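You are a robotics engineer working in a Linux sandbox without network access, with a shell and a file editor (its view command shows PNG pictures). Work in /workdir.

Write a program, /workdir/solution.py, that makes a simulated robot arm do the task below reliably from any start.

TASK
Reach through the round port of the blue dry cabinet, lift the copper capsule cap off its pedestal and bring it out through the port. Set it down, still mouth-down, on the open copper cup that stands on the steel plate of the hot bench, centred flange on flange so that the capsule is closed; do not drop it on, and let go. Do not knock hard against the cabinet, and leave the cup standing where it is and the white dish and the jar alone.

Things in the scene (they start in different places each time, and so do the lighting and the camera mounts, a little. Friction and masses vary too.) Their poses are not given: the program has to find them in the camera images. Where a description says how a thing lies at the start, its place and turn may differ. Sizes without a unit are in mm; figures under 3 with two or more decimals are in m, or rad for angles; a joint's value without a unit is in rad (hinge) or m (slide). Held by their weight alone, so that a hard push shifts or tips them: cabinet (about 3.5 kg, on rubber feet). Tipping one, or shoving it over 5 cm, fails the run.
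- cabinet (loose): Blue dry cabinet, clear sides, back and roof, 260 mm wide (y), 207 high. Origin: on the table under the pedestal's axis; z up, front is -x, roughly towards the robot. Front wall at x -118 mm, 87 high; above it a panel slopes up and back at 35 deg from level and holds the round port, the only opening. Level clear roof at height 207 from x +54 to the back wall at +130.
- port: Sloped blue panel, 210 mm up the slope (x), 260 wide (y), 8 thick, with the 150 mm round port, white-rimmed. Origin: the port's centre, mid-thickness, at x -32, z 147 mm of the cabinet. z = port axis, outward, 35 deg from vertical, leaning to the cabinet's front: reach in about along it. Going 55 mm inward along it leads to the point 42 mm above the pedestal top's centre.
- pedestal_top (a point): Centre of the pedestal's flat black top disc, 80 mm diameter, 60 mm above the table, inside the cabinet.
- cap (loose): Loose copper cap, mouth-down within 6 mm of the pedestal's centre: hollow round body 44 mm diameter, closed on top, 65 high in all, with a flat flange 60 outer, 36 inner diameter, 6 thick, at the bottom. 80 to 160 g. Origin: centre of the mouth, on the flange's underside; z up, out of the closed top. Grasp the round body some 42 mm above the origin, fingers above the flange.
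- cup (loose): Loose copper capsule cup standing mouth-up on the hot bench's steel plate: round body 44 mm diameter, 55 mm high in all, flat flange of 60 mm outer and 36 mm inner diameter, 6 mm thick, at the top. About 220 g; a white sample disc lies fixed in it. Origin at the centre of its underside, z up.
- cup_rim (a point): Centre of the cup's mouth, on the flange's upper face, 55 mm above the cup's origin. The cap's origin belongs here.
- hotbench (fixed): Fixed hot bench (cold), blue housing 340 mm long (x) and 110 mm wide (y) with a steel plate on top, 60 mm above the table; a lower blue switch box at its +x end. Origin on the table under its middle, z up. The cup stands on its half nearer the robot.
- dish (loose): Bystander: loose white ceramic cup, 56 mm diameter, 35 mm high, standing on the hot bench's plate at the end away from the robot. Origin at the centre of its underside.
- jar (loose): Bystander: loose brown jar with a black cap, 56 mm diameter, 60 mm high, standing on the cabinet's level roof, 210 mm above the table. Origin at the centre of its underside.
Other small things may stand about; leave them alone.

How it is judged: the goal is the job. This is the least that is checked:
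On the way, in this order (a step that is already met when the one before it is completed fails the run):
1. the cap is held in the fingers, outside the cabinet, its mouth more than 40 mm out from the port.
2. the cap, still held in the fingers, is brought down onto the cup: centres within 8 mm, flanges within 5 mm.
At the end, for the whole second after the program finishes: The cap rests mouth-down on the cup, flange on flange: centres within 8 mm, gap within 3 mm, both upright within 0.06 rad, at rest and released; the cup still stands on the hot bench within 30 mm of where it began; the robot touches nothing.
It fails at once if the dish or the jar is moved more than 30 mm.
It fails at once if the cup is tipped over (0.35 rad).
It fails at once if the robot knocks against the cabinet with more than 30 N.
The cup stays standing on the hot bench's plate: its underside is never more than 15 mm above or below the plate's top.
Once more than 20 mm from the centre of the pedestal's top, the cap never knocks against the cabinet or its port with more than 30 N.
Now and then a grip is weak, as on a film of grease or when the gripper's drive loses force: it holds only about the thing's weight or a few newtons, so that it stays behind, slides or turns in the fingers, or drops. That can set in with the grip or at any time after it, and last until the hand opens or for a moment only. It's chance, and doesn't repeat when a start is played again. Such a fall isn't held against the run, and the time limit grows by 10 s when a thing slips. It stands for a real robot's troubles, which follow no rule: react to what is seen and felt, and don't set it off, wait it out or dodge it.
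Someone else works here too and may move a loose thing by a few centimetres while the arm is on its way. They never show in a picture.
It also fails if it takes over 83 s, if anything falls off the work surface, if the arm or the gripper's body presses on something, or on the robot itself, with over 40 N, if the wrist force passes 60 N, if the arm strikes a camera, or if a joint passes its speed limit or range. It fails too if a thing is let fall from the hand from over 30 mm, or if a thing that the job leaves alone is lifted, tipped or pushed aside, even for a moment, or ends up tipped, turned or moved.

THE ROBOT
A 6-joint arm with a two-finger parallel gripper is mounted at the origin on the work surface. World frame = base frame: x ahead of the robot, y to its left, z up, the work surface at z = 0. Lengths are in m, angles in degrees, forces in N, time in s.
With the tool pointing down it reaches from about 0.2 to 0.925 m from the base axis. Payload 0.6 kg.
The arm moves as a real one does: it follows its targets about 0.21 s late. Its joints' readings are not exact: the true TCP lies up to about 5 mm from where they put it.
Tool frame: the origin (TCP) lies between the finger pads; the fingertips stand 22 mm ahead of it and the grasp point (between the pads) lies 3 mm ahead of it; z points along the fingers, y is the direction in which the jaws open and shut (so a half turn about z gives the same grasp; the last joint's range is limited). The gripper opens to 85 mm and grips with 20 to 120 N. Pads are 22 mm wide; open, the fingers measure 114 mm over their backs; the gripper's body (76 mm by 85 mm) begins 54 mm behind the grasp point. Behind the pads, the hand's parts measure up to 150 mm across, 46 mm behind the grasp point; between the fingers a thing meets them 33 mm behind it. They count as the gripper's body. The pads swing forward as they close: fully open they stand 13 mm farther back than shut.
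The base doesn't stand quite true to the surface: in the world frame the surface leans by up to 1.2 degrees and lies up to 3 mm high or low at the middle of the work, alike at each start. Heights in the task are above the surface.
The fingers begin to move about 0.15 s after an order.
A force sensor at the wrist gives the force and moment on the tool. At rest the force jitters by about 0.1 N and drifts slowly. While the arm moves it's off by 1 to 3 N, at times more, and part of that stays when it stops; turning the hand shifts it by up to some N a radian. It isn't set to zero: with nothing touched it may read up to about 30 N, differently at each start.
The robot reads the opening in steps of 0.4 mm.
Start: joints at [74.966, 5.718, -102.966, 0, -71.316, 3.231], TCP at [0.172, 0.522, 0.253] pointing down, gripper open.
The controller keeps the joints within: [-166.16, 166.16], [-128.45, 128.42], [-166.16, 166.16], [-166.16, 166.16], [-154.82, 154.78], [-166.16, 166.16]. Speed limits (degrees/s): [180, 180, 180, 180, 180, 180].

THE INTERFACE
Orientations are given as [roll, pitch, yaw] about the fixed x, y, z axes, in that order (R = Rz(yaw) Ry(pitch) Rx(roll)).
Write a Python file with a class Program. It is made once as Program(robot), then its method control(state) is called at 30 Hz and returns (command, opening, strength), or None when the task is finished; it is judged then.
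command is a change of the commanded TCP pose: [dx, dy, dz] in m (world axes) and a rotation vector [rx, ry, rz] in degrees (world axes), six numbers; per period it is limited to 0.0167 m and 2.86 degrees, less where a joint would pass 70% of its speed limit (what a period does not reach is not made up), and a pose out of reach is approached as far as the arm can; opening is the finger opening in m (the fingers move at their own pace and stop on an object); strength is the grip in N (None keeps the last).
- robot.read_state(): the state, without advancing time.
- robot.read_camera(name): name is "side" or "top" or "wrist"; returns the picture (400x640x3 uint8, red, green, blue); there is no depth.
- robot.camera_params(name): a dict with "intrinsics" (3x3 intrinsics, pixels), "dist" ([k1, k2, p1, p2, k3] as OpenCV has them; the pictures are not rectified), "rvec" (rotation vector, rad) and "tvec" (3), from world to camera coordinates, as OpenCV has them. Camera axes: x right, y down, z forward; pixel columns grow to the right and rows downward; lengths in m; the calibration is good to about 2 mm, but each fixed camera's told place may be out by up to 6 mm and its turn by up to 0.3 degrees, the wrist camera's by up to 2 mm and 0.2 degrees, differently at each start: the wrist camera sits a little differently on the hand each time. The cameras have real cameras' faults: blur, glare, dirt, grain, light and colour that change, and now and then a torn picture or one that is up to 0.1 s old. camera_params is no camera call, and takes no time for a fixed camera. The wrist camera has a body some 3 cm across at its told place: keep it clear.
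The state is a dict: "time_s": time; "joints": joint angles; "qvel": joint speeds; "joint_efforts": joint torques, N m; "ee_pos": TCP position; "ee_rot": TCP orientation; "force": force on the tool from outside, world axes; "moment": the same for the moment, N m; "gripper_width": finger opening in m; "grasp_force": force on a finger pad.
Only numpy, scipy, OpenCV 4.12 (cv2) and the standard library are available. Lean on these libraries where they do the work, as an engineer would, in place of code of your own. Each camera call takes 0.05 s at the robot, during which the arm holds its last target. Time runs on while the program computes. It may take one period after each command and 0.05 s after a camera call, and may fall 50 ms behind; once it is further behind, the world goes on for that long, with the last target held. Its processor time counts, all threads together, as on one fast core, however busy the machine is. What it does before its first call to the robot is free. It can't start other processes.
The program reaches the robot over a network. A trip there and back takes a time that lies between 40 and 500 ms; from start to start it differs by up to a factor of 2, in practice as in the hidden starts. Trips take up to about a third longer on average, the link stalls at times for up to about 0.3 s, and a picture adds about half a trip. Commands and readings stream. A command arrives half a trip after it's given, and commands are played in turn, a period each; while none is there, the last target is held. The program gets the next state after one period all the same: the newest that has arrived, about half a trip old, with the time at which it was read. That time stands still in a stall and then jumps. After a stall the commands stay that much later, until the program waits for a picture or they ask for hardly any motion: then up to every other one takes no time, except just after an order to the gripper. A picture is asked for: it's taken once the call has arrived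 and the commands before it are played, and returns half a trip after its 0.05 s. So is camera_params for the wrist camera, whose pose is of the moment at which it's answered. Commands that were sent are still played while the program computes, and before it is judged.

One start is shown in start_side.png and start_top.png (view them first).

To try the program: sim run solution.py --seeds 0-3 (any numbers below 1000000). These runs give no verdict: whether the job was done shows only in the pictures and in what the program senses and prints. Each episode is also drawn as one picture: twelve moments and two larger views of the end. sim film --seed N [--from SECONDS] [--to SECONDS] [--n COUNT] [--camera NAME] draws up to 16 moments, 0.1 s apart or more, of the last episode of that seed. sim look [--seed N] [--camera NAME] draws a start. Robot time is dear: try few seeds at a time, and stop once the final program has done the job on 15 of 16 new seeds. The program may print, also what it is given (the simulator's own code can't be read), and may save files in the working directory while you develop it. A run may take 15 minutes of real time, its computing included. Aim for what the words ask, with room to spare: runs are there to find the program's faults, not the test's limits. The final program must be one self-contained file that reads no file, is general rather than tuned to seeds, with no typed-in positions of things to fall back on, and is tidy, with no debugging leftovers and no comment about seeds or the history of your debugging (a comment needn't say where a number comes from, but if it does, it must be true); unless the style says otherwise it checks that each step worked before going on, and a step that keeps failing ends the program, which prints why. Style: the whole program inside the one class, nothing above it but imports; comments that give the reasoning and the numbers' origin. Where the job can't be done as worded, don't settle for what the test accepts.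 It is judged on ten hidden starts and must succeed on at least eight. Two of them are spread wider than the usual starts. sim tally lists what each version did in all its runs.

View /workdir/start_side.png

View /workdir/start_top.png

```bash
cd /workdir; ls -la; sim --help; sim run --help; sim look --help; sim film --help; nproc; python3 -c "import cv2,scipy,numpy;print(cv2.__version__,scipy.__version__,numpy.__version__)"; pip list 2>/dev/null
```

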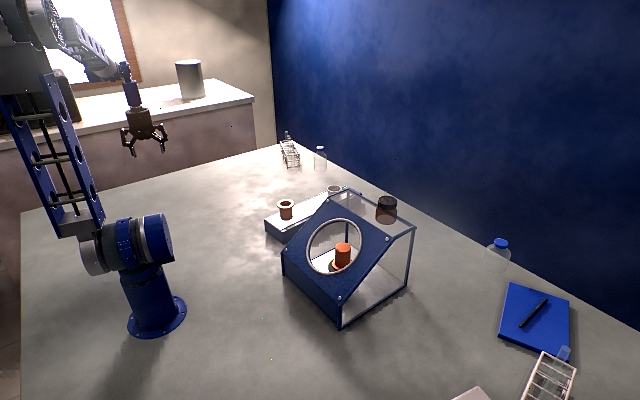

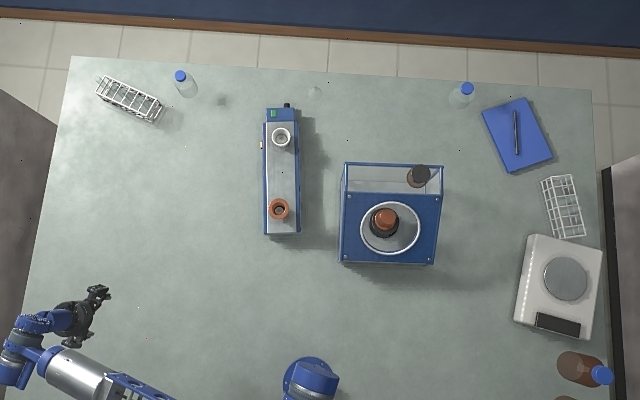

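```text
total 648
drwxr-xr-x  3 agent agent   4096 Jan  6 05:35 .
drwxr-xr-x 23 root  root    4096 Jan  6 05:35 ..
drwxr-xr-x  2 agent agent   4096 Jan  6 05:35 pics
-rw-r--r--  1 agent agent 351952 Jan  1  1970 start_side.png
-rw-r--r--  1 agent agent 295324 Jan  1  1970 start_top.png
usage: sim [-h] {run,look,film,tally} ...

positional arguments:
  {run,look,film,tally}

options:
  -h, --help            show this help message and exit
usage: sim run [-h] [--seeds SEEDS] [--film] program

positional arguments:
  program

options:
  -h, --help     show this help message and exit
  --seeds SEEDS
  --film
usage: sim look [-h] [--seed SEED] [--camera CAMERA]

options:
  -h, --help       show this help message and exit
  --seed SEED
  --camera CAMERA
usage: sim film [-h] [--seed SEED] [--from START] [--to STOP] [--n N]
                [--camera CAMERA]

options:
  -h, --help       show this help message and exit
  --seed SEED
  --from START
  --to STOP
  --n N
  --camera CAMERA
4
4.12.0 1.16.1 2.3.5
```

```bash
cd /workdir; sim look --seed 1; sim look --seed 2 --camera wrist; ls -la pics; sim tally
```

```text
picture: /workdir/pics/look_1.png
picture: /workdir/pics/look_2.png
total 600
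drwxr-xr-x 2 agent agent   4096 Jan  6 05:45 .
drwxr-xr-x 3 agent agent   4096 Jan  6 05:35 ..
-rw-r--r-- 1 agent agent 338386 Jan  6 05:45 look_1.png
-rw-r--r-- 1 agent agent 264121 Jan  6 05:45 look_2.png
no runs yet
```

View /workdir/pics/look_1.png

View /workdir/pics/look_2.png

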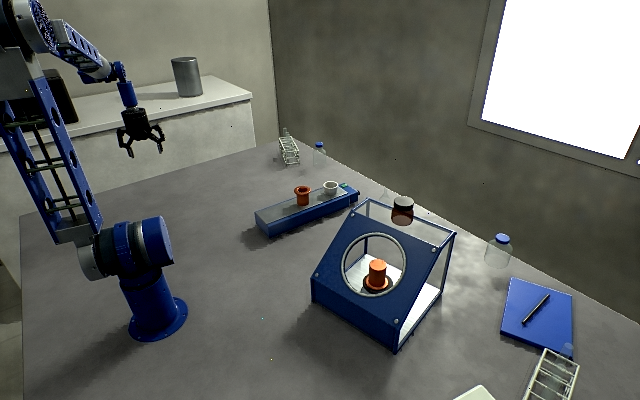

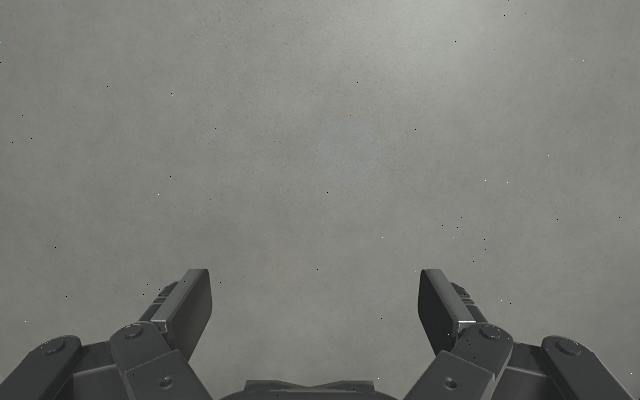

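```bash
cd /workdir; mkdir -p dev data; cat > dev/probe0.py <<'E'
import numpy as np, pickle, time, os
from scipy.spatial.transform import Rotation as Ro
class Program:
    def __init__(s, robot):
        s.r=robot
    def control(s, st):
        d={'st':st}
        for n in ('side','top','wrist'):
            t=s.r.read_state()['time_s']
            d[n]=(s.r.read_camera(n), s.r.camera_params(n))
            print(n, s.r.read_state()['time_s']-t)
        k=len([f for f in os.listdir('/workdir/data') if f.startswith('s')])
        pickle.dump(d,open('/workdir/data/s_%d.pkl'%(int(d['top'][0].sum())%100000),'wb'))
        np.set_printoptions(precision=4,suppress=True)
        print(int(d['top'][0].sum())%100000, st)
        for n in ('side','top','wrist'):
            p=d[n][1]; R=Ro.from_rotvec(np.ravel(p['rvec'])).as_matrix(); c=-R.T@np.ravel(p['tvec'])
            print(n,np.array(p['intrinsics']).ravel(),p['dist'],c)
        Rt=Ro.from_euler('xyz',st['ee_rot'],degrees=True).as_matrix()
        print(Rt.T@(c-st['ee_pos']),Rt.T@R.T)
        return None
E
sim run dev/probe0.py --seeds 0-11; ls data
```

```text
seed 0: ran (2.87 s)
  peaks (forces smoothed over 0.04 s; joint_speed as a share of its limit): {'wrist_N': 0.02, 'joint_speed': 0.0}
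  printed:
    side 0.2667
    top 0.45
    wrist 0.725
    43759 {'time_s': 0.0, 'joints': array([  74.966 ,    5.7479, -102.9662,    0.0043,  -71.3185,    3.23  ]), 'qvel': array([ 0.0478, -0.0211, -0.0761, -0.0203, -0.0724,  0.0039]), 'joint_efforts': array([ -0.2791, -17.0098,  14.7929,  -0.4835,   0.0092,   0.0036]), 'ee_pos': array([0.1723, 0.5223, 0.253 ]), 'ee_rot': array([-179.9978,    0.0328,   71.7347]), 'force': array([  5.4791,  10.3397, -17.3068]), 'moment': array([ 0.2601, -0.3285, -0.1123]), 'grasp_force': 0.0, 'gripper_width': 0.08557000000000001}
    side [360.0944   0.     323.3778   0.     359.6389 199.7389   0.       0.
       1.    ] [-0.0562  0.0644  0.0006  0.0008 -0.0208] [-0.0048 -0.7962  0.7348]
    top [493.69   0.   316.42   0.   493.69 177.2    0.     0.     1.  ] [0. 0. 0. 0. 0.] [ 0.2783 -0.01    1.4631]
    wrist [360.05     0.     321.075    0.     359.5917 202.1417   0.       0.
       1.    ] [-0.0553  0.0627 -0.0009  0.0009 -0.0205] [0.1992 0.5936 0.3726]
    [ 0.0761  0.0031 -0.1196] [[ 0.0002 -0.9552 -0.2959]
     [ 1.     -0.      0.0008]
     [-0.0008 -0.2959  0.9552]]
seed 1: ran (2.79 s)
  peaks (forces smoothed over 0.04 s; joint_speed as a share of its limit): {'wrist_N': 0.02, 'joint_speed': 0.0}
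  printed:
    side 0.3
    top 0.38330000000000003
    wrist 0.675
    20454 {'time_s': 0.0, 'joints': array([  74.9667,    5.7485, -102.9672,    0.0036,  -71.3183,    3.2318]), 'qvel': array([-0.0077,  0.018 , -0.0643,  0.0098,  0.082 ,  0.0739]), 'joint_efforts': array([ -0.2772, -17.0214,  14.7973,  -0.4822,   0.019 ,   0.0083]), 'ee_pos': array([0.1723, 0.5223, 0.253 ]), 'ee_rot': array([-179.9985,    0.0341,   71.7337]), 'force': array([ 1.4869, -9.9934, -4.4665]), 'moment': array([-0.0982,  0.0443, -0.1092]), 'grasp_force': 0.0, 'gripper_width': 0.08557000000000001}
    side [360.0944   0.     323.3778   0.     359.6389 199.7389   0.       0.
       1.    ] [-0.0562  0.0644  0.0006  0.0008 -0.0208] [-0.005  -0.7819  0.7493]
    top [493.69   0.   316.42   0.   493.69 177.2    0.     0.     1.  ] [0. 0. 0. 0. 0.] [0.2612 0.0004 1.4845]
    wrist [360.05     0.     321.075    0.     359.5917 202.1417   0.       0.
       1.    ] [-0.0553  0.0627 -0.0009  0.0009 -0.0205] [0.1992 0.5936 0.3726]
    [ 0.0761  0.0032 -0.1196] [[ 0.0002 -0.9552 -0.2958]
     [ 1.     -0.      0.0008]
     [-0.0007 -0.2958  0.9552]]
seed 2: ran (2.94 s)
  peaks (forces smoothed over 0.04 s; joint_speed as a share of its limit): {'wrist_N': 0.02, 'joint_speed': 0.0}
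  printed:
    side 0.2917
    top 0.43329999999999996
    wrist 0.725
    76279 {'time_s': 0.0, 'joints': array([  74.9677,    5.7485, -102.9667,    0.0043,  -71.3191,    3.2324]), 'qvel': array([-0.0177, -0.0321,  0.0553,  0.0421,  0.0431, -0.0551]), 'joint_efforts': array([ -0.2791, -17.0292,  14.7926,  -0.4837,   0.01  ,  -0.0063]), 'ee_pos': array([0.1723, 0.5223, 0.253 ]), 'ee_rot': array([-179.9979,    0.0345,   71.7339]), 'force': array([ -0.4114,  -3.696 , -14.8885]), 'moment': array([ 0.1207,  0.2082, -0.0529]), 'grasp_force': 0.0, 'gripper_width': 0.08557000000000001}
    side [360.0944   0.     323.3778   0.     359.6389 199.7389   0.       0.
       1.    ] [-0.0562  0.0644  0.0006  0.0008 -0.0208] [-0.0084 -0.7781  0.7711]
    top [493.69   0.   316.42   0.   493.69 177.2    0.     0.     1.  ] [0. 0. 0. 0. 0.] [0.2727 0.0173 1.4897]
    wrist [360.05     0.     321.075    0.     359.5917 202.1417   0.       0.
       1.    ] [-0.0553  0.0627 -0.0009  0.0009 -0.0205] [0.1992 0.5936 0.3726]
    [ 0.0761  0.0032 -0.1196] [[ 0.0002 -0.9552 -0.2958]
     [ 1.     -0.      0.0008]
     [-0.0008 -0.2958  0.9552]]
seed 3: ran (2.67 s)
  peaks (forces smoothed over 0.04 s; joint_speed as a share of its limit): {'wrist_N': 0.02, 'joint_speed': 0.0}
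  printed:
    side 0.275
    top 0.33329999999999993
    wrist 0.6584
    40480 {'time_s': 0.0, 'joints': array([  74.967 ,    5.7484, -102.9674,    0.0042,  -71.3174,    3.2315]), 'qvel': array([-0.031 ,  0.0439,  0.013 ,  0.058 , -0.0213, -0.0363]), 'joint_efforts': array([ -0.2865, -17.0423,  14.7906,  -0.4738,   0.0142,  -0.0012]), 'ee_pos': array([0.1723, 0.5223, 0.253 ]), 'ee_rot': array([-179.9979,    0.0334,   71.7342]), 'force': array([4.9218, 0.0801, 0.6547]), 'moment': array([-0.0059, -0.0639, -0.026 ]), 'grasp_force': 0.0, 'gripper_width': 0.08557000000000001}
    side [360.0944   0.     323.3778   0.     359.6389 199.7389   0.       0.
       1.    ] [-0.0562  0.0644  0.0006  0.0008 -0.0208] [-0.0253 -0.7723  0.736 ]
    top [493.69   0.   316.42   0.   493.69 177.2    0.     0.     1.  ] [0. 0. 0. 0. 0.] [0.2857 0.0005 1.4903]
    wrist [360.05     0.     321.075    0.     359.5917 202.1417   0.       0.
       1.    ] [-0.0553  0.0627 -0.0009  0.0009 -0.0205] [0.1992 0.5936 0.3726]
    [ 0.0761  0.0032 -0.1196] [[ 0.0002 -0.9552 -0.2959]
     [ 1.     -0.      0.0008]
     [-0.0008 -0.2959  0.9552]]
seed 4: ran (2.65 s)
  peaks (forces smoothed over 0.04 s; joint_speed as a share of its limit): {'wrist_N': 0.02, 'joint_speed': 0.0}
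  printed:
    side 0.275
    top 0.42499999999999993
    wrist 0.5417000000000001
    99893 {'time_s': 0.0, 'joints': array([  74.9669,    5.7485, -102.9669,    0.0047,  -71.3182,    3.2314]), 'qvel': array([-0.0011,  0.0229, -0.0186, -0.0227, -0.0425,  0.023 ]), 'joint_efforts': array([ -0.2807, -17.036 ,  14.7905,  -0.4802,   0.0021,  -0.0048]), 'ee_pos': array([0.1723, 0.5223, 0.253 ]), 'ee_rot': array([-179.9974,    0.0338,   71.734 ]), 'force': array([-12.3626,  -1.1248,  -3.6873]), 'moment': array([ 0.0085,  0.3851, -0.1222]), 'grasp_force': 0.0, 'gripper_width': 0.08557000000000001}
    side [360.0944   0.     323.3778   0.     359.6389 199.7389   0.       0.
       1.    ] [-0.0562  0.0644  0.0006  0.0008 -0.0208] [ 0.0108 -0.8092  0.7634]
    top [493.69   0.   316.42   0.   493.69 177.2    0.     0.     1.  ] [0. 0. 0. 0. 0.] [ 0.2623 -0.0127  1.4878]
    wrist [360.05     0.     321.075    0.     359.5917 202.1417   0.       0.
       1.    ] [-0.0553  0.0627 -0.0009  0.0009 -0.0205] [0.1992 0.5936 0.3726]
    [ 0.0761  0.0032 -0.1196] [[ 0.0002 -0.9552 -0.2959]
     [ 1.     -0.      0.0008]
     [-0.0008 -0.2959  0.9552]]
seed 5: ran (3.2 s)
  peaks (forces smoothed over 0.04 s; joint_speed as a share of its limit): {'wrist_N': 0.02, 'joint_speed': 0.0}
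  printed:
    side 0.475
    top 0.5083
    wrist 0.7834
    28091 {'time_s': 0.0, 'joints': array([  74.967 ,    5.7478, -102.9671,    0.0031,  -71.318 ,    3.2305]), 'qvel': array([ 0.0294,  0.0885, -0.0349, -0.0585,  0.0192,  0.0026]), 'joint_efforts': array([ -0.2798, -17.0522,  14.7817,  -0.4761,  -0.0003,   0.0041]), 'ee_pos': array([0.1723, 0.5223, 0.253 ]), 'ee_rot': array([-179.9989,    0.0331,   71.7355]), 'force': array([  2.2865, -12.1326,  -2.4011]), 'moment': array([-0.732 , -0.2399,  0.4995]), 'grasp_force': 0.0, 'gripper_width': 0.08557000000000001}
    side [360.0944   0.     323.3778   0.     359.6389 199.7389   0.       0.
       1.    ] [-0.0562  0.0644  0.0006  0.0008 -0.0208] [-0.0219 -0.7853  0.755 ]
    top [493.69   0.   316.42   0.   493.69 177.2    0.     0.     1.  ] [0. 0. 0. 0. 0.] [0.271  0.0123 1.4755]
    wrist [360.05     0.     321.075    0.     359.5917 202.1417   0.       0.
       1.    ] [-0.0553  0.0627 -0.0009  0.0009 -0.0205] [0.1992 0.5936 0.3726]
    [ 0.0761  0.0032 -0.1196] [[ 0.0002 -0.9552 -0.2959]
     [ 1.     -0.      0.0008]
     [-0.0007 -0.2959  0.9552]]
seed 6: ran (3.01 s)
  peaks (forces smoothed over 0.04 s; joint_speed as a share of its limit): {'wrist_N': 0.02, 'joint_speed': 0.0}
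  printed:
    side 0.2833
    top 0.5
    wrist 0.775
    24367 {'time_s': 0.0, 'joints': array([  74.966 ,    5.7477, -102.9671,    0.0039,  -71.3193,    3.2323]), 'qvel': array([-0.0357,  0.073 ,  0.0102, -0.029 , -0.0312,  0.029 ]), 'joint_efforts': array([ -0.2834, -17.037 ,  14.792 ,  -0.4719,   0.0185,   0.004 ]), 'ee_pos': array([0.1723, 0.5223, 0.253 ]), 'ee_rot': array([-179.9983,    0.0343,   71.7325]), 'force': array([-5.3184, 13.8202,  1.5226]), 'moment': array([0.3649, 0.1152, 0.1244]), 'grasp_force': 0.0, 'gripper_width': 0.08557000000000001}
    side [360.0944   0.     323.3778   0.     359.6389 199.7389   0.       0.
       1.    ] [-0.0562  0.0644  0.0006  0.0008 -0.0208] [-0.0045 -0.7957  0.748 ]
    top [493.69   0.   316.42   0.   493.69 177.2    0.     0.     1.  ] [0. 0. 0. 0. 0.] [ 0.2982 -0.0137  1.4773]
    wrist [360.05     0.     321.075    0.     359.5917 202.1417   0.       0.
       1.    ] [-0.0553  0.0627 -0.0009  0.0009 -0.0205] [0.1992 0.5936 0.3726]
    [ 0.0761  0.0031 -0.1196] [[ 0.0003 -0.9552 -0.2958]
     [ 1.      0.      0.0008]
     [-0.0007 -0.2958  0.9552]]
seed 7: ran (3.03 s)
  peaks (forces smoothed over 0.04 s; joint_speed as a share of its limit): {'wrist_N': 0.02, 'joint_speed': 0.0}
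  printed:
    side 0.4
    top 0.41669999999999996
    wrist 0.75
    25358 {'time_s': 0.0, 'joints': array([  74.9662,    5.7486, -102.9673,    0.0028,  -71.3182,    3.2308]), 'qvel': array([-0.0244,  0.0069,  0.0085,  0.0203,  0.061 , -0.0425]), 'joint_efforts': array([ -0.2809, -17.027 ,  14.7848,  -0.4635,   0.0032,  -0.0123]), 'ee_pos': array([0.1723, 0.5223, 0.253 ]), 'ee_rot': array([-179.9992,    0.0341,   71.7346]), 'force': array([ 2.9165, -9.6948,  1.0508]), 'moment': array([-0.1961, -0.0662,  0.0022]), 'grasp_force': 0.0, 'gripper_width': 0.08557000000000001}
    side [360.0944   0.     323.3778   0.     359.6389 199.7389   0.       0.
       1.    ] [-0.0562  0.0644  0.0006  0.0008 -0.0208] [-0.0229 -0.8006  0.7555]
    top [493.69   0.   316.42   0.   493.69 177.2    0.     0.     1.  ] [0. 0. 0. 0. 0.] [ 0.2577 -0.0089  1.4685]
    wrist [360.05     0.     321.075    0.     359.5917 202.1417   0.       0.
       1.    ] [-0.0553  0.0627 -0.0009  0.0009 -0.0205] [0.1992 0.5936 0.3726]
    [ 0.0761  0.0031 -0.1196] [[ 0.0002 -0.9552 -0.2958]
     [ 1.     -0.      0.0008]
     [-0.0007 -0.2958  0.9552]]
seed 8: ran (3.16 s)
  peaks (forces smoothed over 0.04 s; joint_speed as a share of its limit): {'wrist_N': 0.02, 'joint_speed': 0.0}
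  printed:
    side 0.3667
    top 0.5166
    wrist 0.8167
    26558 {'time_s': 0.0, 'joints': array([  74.9668,    5.7481, -102.9684,    0.0046,  -71.3177,    3.2325]), 'qvel': array([-0.0201,  0.0299,  0.0081,  0.0142, -0.0039,  0.0235]), 'joint_efforts': array([ -0.2822, -17.0441,  14.7774,  -0.4637,   0.001 ,  -0.0031]), 'ee_pos': array([0.1723, 0.5223, 0.253 ]), 'ee_rot': array([-179.9975,    0.0343,   71.7328]), 'force': array([-0.2586,  0.3777,  8.8087]), 'moment': array([-0.1046,  0.1282, -0.0052]), 'grasp_force': 0.0, 'gripper_width': 0.08557000000000001}
    side [360.0944   0.     323.3778   0.     359.6389 199.7389   0.       0.
       1.    ] [-0.0562  0.0644  0.0006  0.0008 -0.0208] [ 0.0104 -0.7948  0.7732]
    top [493.69   0.   316.42   0.   493.69 177.2    0.     0.     1.  ] [0. 0. 0. 0. 0.] [0.2931 0.0089 1.4799]
    wrist [360.05     0.     321.075    0.     359.5917 202.1417   0.       0.
       1.    ] [-0.0553  0.0627 -0.0009  0.0009 -0.0205] [0.1992 0.5936 0.3726]
    [ 0.0761  0.0031 -0.1196] [[ 0.0002 -0.9552 -0.2958]
     [ 1.      0.      0.0008]
     [-0.0008 -0.2958  0.9552]]
seed 9: ran (2.74 s)
  peaks (forces smoothed over 0.04 s; joint_speed as a share of its limit): {'wrist_N': 0.02, 'joint_speed': 0.0}
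  printed:
    side 0.3083
    top 0.4084
    wrist 0.6
    5813 {'time_s': 0.0, 'joints': array([  74.9676,    5.7475, -102.966 ,    0.0055,  -71.3193,    3.2319]), 'qvel': array([-0.0497, -0.0215, -0.0194,  0.0081,  0.0082, -0.0345]), 'joint_efforts': array([ -0.2865, -17.0312,  14.7929,  -0.4881,   0.0013,   0.0116]), 'ee_pos': array([0.1723, 0.5223, 0.253 ]), 'ee_rot': array([-179.9966,    0.0331,   71.7339]), 'force': array([-5.3674, -3.5791, -7.5487]), 'moment': array([ 0.1005, -0.1695,  0.001 ]), 'grasp_force': 0.0, 'gripper_width': 0.08557000000000001}
    side [360.0944   0.     323.3778   0.     359.6389 199.7389   0.       0.
       1.    ] [-0.0562  0.0644  0.0006  0.0008 -0.0208] [ 0.0087 -0.7798  0.7573]
    top [493.69   0.   316.42   0.   493.69 177.2    0.     0.     1.  ] [0. 0. 0. 0. 0.] [ 0.2716 -0.0003  1.489 ]
    wrist [360.05     0.     321.075    0.     359.5917 202.1417   0.       0.
       1.    ] [-0.0553  0.0627 -0.0009  0.0009 -0.0205] [0.1992 0.5936 0.3726]
    [ 0.0761  0.0032 -0.1196] [[ 0.0002 -0.9552 -0.2959]
     [ 1.     -0.      0.0008]
     [-0.0008 -0.2959  0.9552]]
seed 10: ran (2.52 s)
  peaks (forces smoothed over 0.04 s; joint_speed as a share of its limit): {'wrist_N': 0.02, 'joint_speed': 0.0}
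  printed:
    side 0.2083
    top 0.32499999999999996
    wrist 0.5917
    88597 {'time_s': 0.0, 'joints': array([  74.9667,    5.7492, -102.9671,    0.0047,  -71.318 ,    3.2309]), 'qvel': array([ 0.0337,  0.0276,  0.0541, -0.0139,  0.0145,  0.0078]), 'joint_efforts': array([ -0.2862, -17.0397,  14.7839,  -0.4723,   0.0214,   0.0004]), 'ee_pos': array([0.1723, 0.5223, 0.253 ]), 'ee_rot': array([-179.9975,    0.0345,   71.7343]), 'force': array([ 3.5671, 17.9962, 10.4871]), 'moment': array([-0.6954, -0.1146,  0.4491]), 'grasp_force': 0.0, 'gripper_width': 0.08557000000000001}
    side [360.0944   0.     323.3778   0.     359.6389 199.7389   0.       0.
       1.    ] [-0.0562  0.0644  0.0006  0.0008 -0.0208] [ 0.0129 -0.7776  0.7736]
    top [493.69   0.   316.42   0.   493.69 177.2    0.     0.     1.  ] [0. 0. 0. 0. 0.] [ 0.2981 -0.0094  1.4941]
    wrist [360.05     0.     321.075    0.     359.5917 202.1417   0.       0.
       1.    ] [-0.0553  0.0627 -0.0009  0.0009 -0.0205] [0.1992 0.5936 0.3726]
    [ 0.0761  0.0032 -0.1196] [[ 0.0002 -0.9552 -0.2958]
     [ 1.     -0.      0.0008]
     [-0.0008 -0.2958  0.9552]]
seed 11: ran (2.91 s)
  peaks (forces smoothed over 0.04 s; joint_speed as a share of its limit): {'wrist_N': 0.02, 'joint_speed': 0.0}
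  printed:
    side 0.35
    top 0.39170000000000005
    wrist 0.7416
    22712 {'time_s': 0.0, 'joints': array([  74.9676,    5.7483, -102.9681,    0.0024,  -71.318 ,    3.2324]), 'qvel': array([ 0.0407, -0.0174, -0.0674, -0.0546, -0.0174, -0.0143]), 'joint_efforts': array([ -0.2871, -17.0401,  14.7786,  -0.4646,   0.0136,  -0.0187]), 'ee_pos': array([0.1723, 0.5223, 0.253 ]), 'ee_rot': array([-179.9997,    0.0344,   71.7344]), 'force': array([-8.1196,  5.2386, -6.2771]), 'moment': array([-0.0808, -0.0449,  0.0764]), 'grasp_force': 0.0, 'gripper_width': 0.08557000000000001}
    side [360.0944   0.     323.3778   0.     359.6389 199.7389   0.       0.
       1.    ] [-0.0562  0.0644  0.0006  0.0008 -0.0208] [ 0.0026 -0.7985  0.7772]
    top [493.69   0.   316.42   0.   493.69 177.2    0.     0.     1.  ] [0. 0. 0. 0. 0.] [ 0.2683 -0.0078  1.4949]
    wrist [360.05     0.     321.075    0.     359.5917 202.1417   0.       0.
       1.    ] [-0.0553  0.0627 -0.0009  0.0009 -0.0205] [0.1992 0.5936 0.3726]
    [ 0.0761  0.0032 -0.1196] [[ 0.0002 -0.9552 -0.2958]
     [ 1.     -0.      0.0008]
     [-0.0007 -0.2958  0.9552]]
12 run
s_20454.pkl
s_22712.pkl
s_24367.pkl
s_25358.pkl
s_26558.pkl
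s_28091.pkl
s_40480.pkl
s_43759.pkl
s_5813.pkl
s_76279.pkl
s_88597.pkl
s_99893.pkl
```

```bash
cd /workdir; i=0; for k in 43759 20454 76279 40480 99893 28091 24367 25358 26558 5813 88597 22712; do mv data/s_$k.pkl data/start$i.pkl; i=$((i+1)); done
cat > dev/mont.py <<'E'
import pickle,numpy as np,cv2
D=[pickle.load(open(f'data/start{i}.pkl','rb')) for i in range(12)]
for n,(a,b,c,d) in (('top',(40,340,120,560)),('side',(100,400,160,600))):
    ims=[x[n][0][a:b,c:d,::-1] for x in D]
    cv2.imwrite(f'pics/m_{n}.png',np.vstack([np.hstack(ims[i:i+4]) for i in (0,4,8)]))
E
python3 dev/mont.py
```

View /workdir/pics/m_top.png

View /workdir/pics/m_side.png

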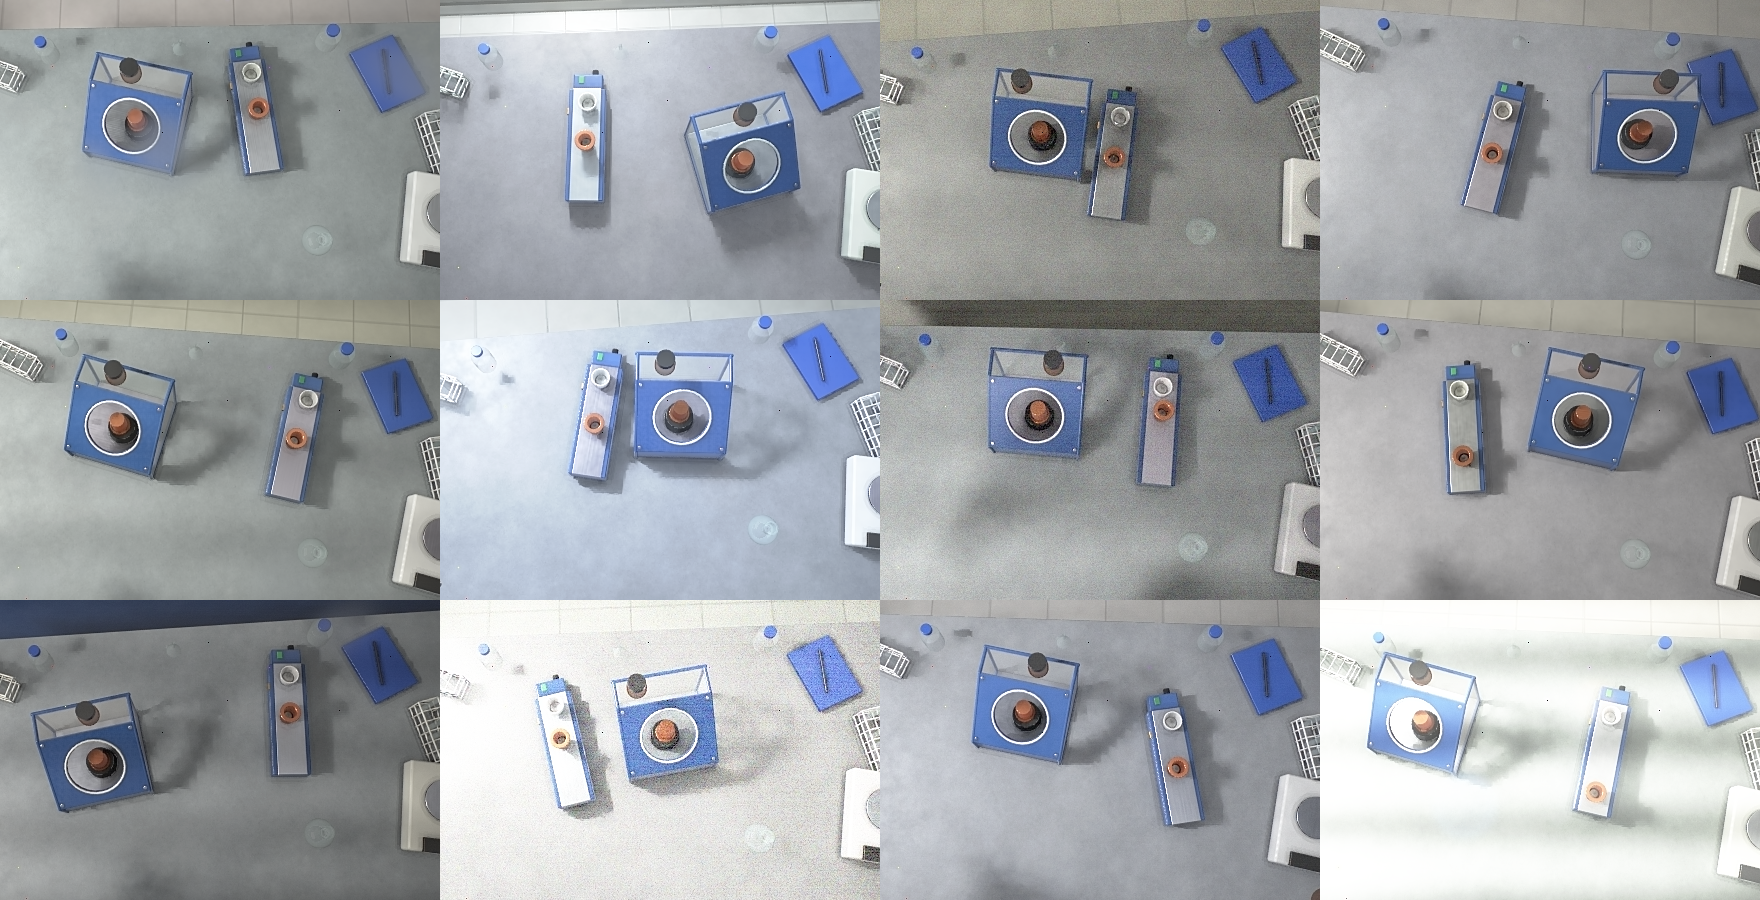

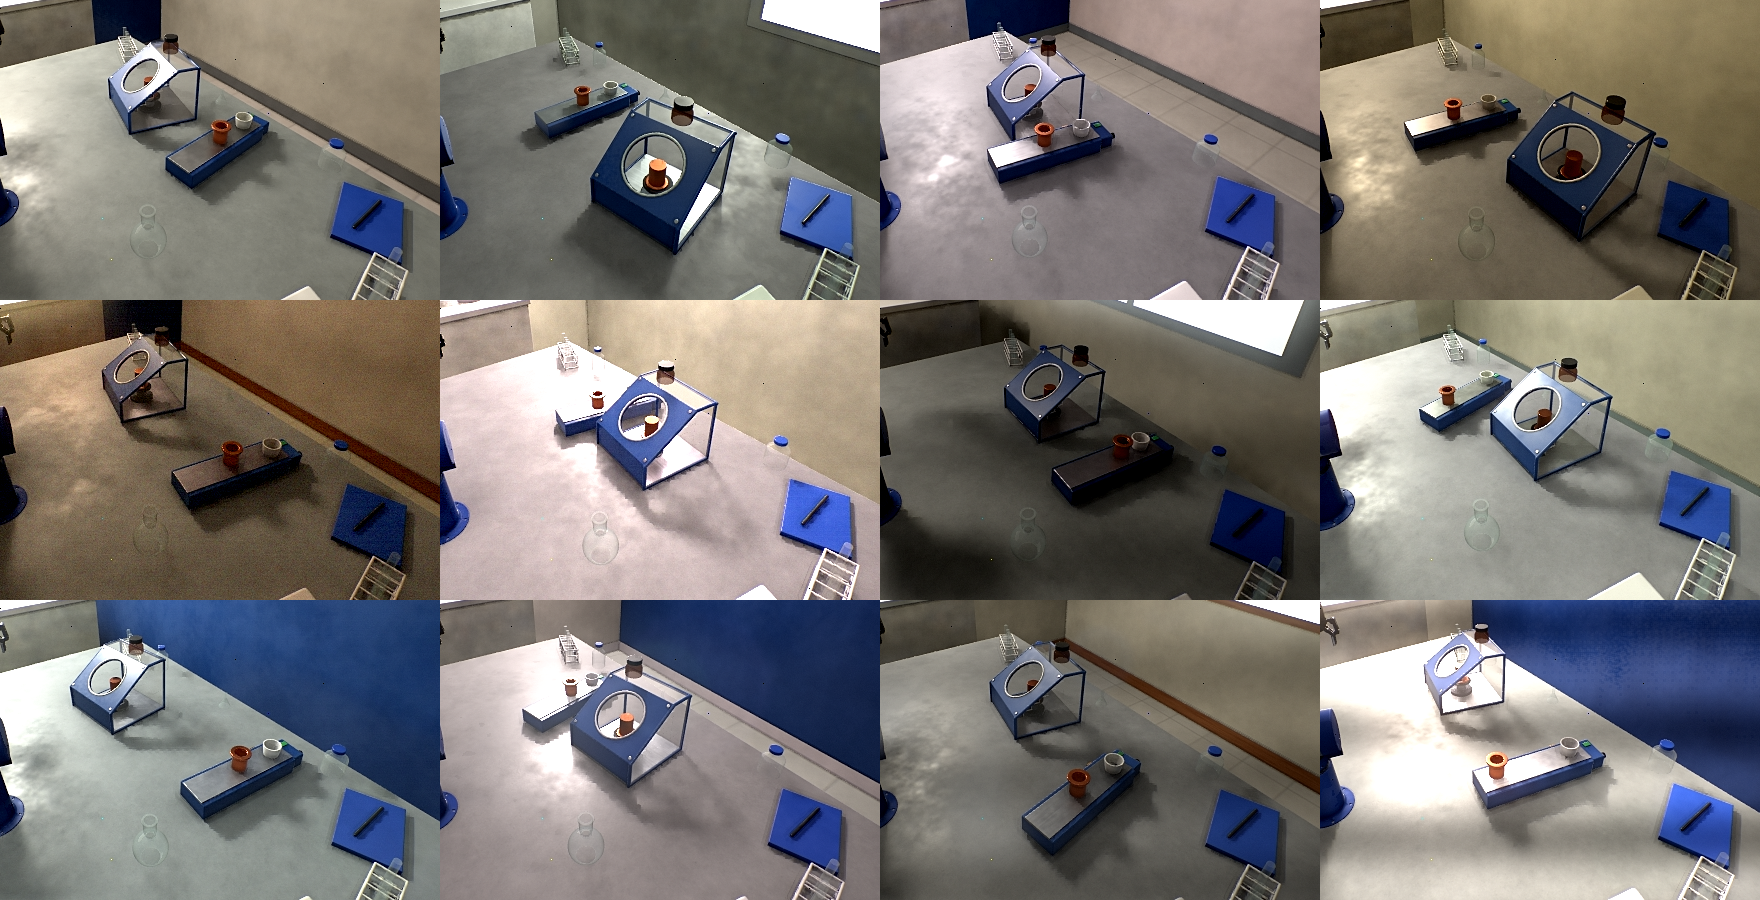

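```bash
cd /workdir; cat > dev/feat.py <<'E'
import pickle,numpy as np,cv2
D=[pickle.load(open(f'data/start{i}.pkl','rb')) for i in range(12)]
ims=[]
for x in D:
    im=cv2.GaussianBlur(cv2.medianBlur(x['top'][0],3).astype(np.float32),(0,0),0.8)
    m=np.median(im[100:300:4,150:500:4].reshape(-1,3),0); im*=m.mean()/m
    r,g,b=cv2.split(im)
    w=(r-b)/(r+b+20)
    ims.append(np.clip(np.dstack([-w*500,(w>0.15)*120,w*500]),0,255).astype(np.uint8)[40:340,120:560])
cv2.imwrite(f'pics/m.png',np.vstack([np.hstack(ims[i:i+4]) for i in (0,4,8)]))
cv2.imwrite('pics/z.png',cv2.resize(D[7]['top'][0][70:260,220:450,::-1],None,fx=5,fy=5,interpolation=cv2.INTER_CUBIC))
E
python3 dev/feat.py
```

View /workdir/pics/m.png

View /workdir/pics/z.png

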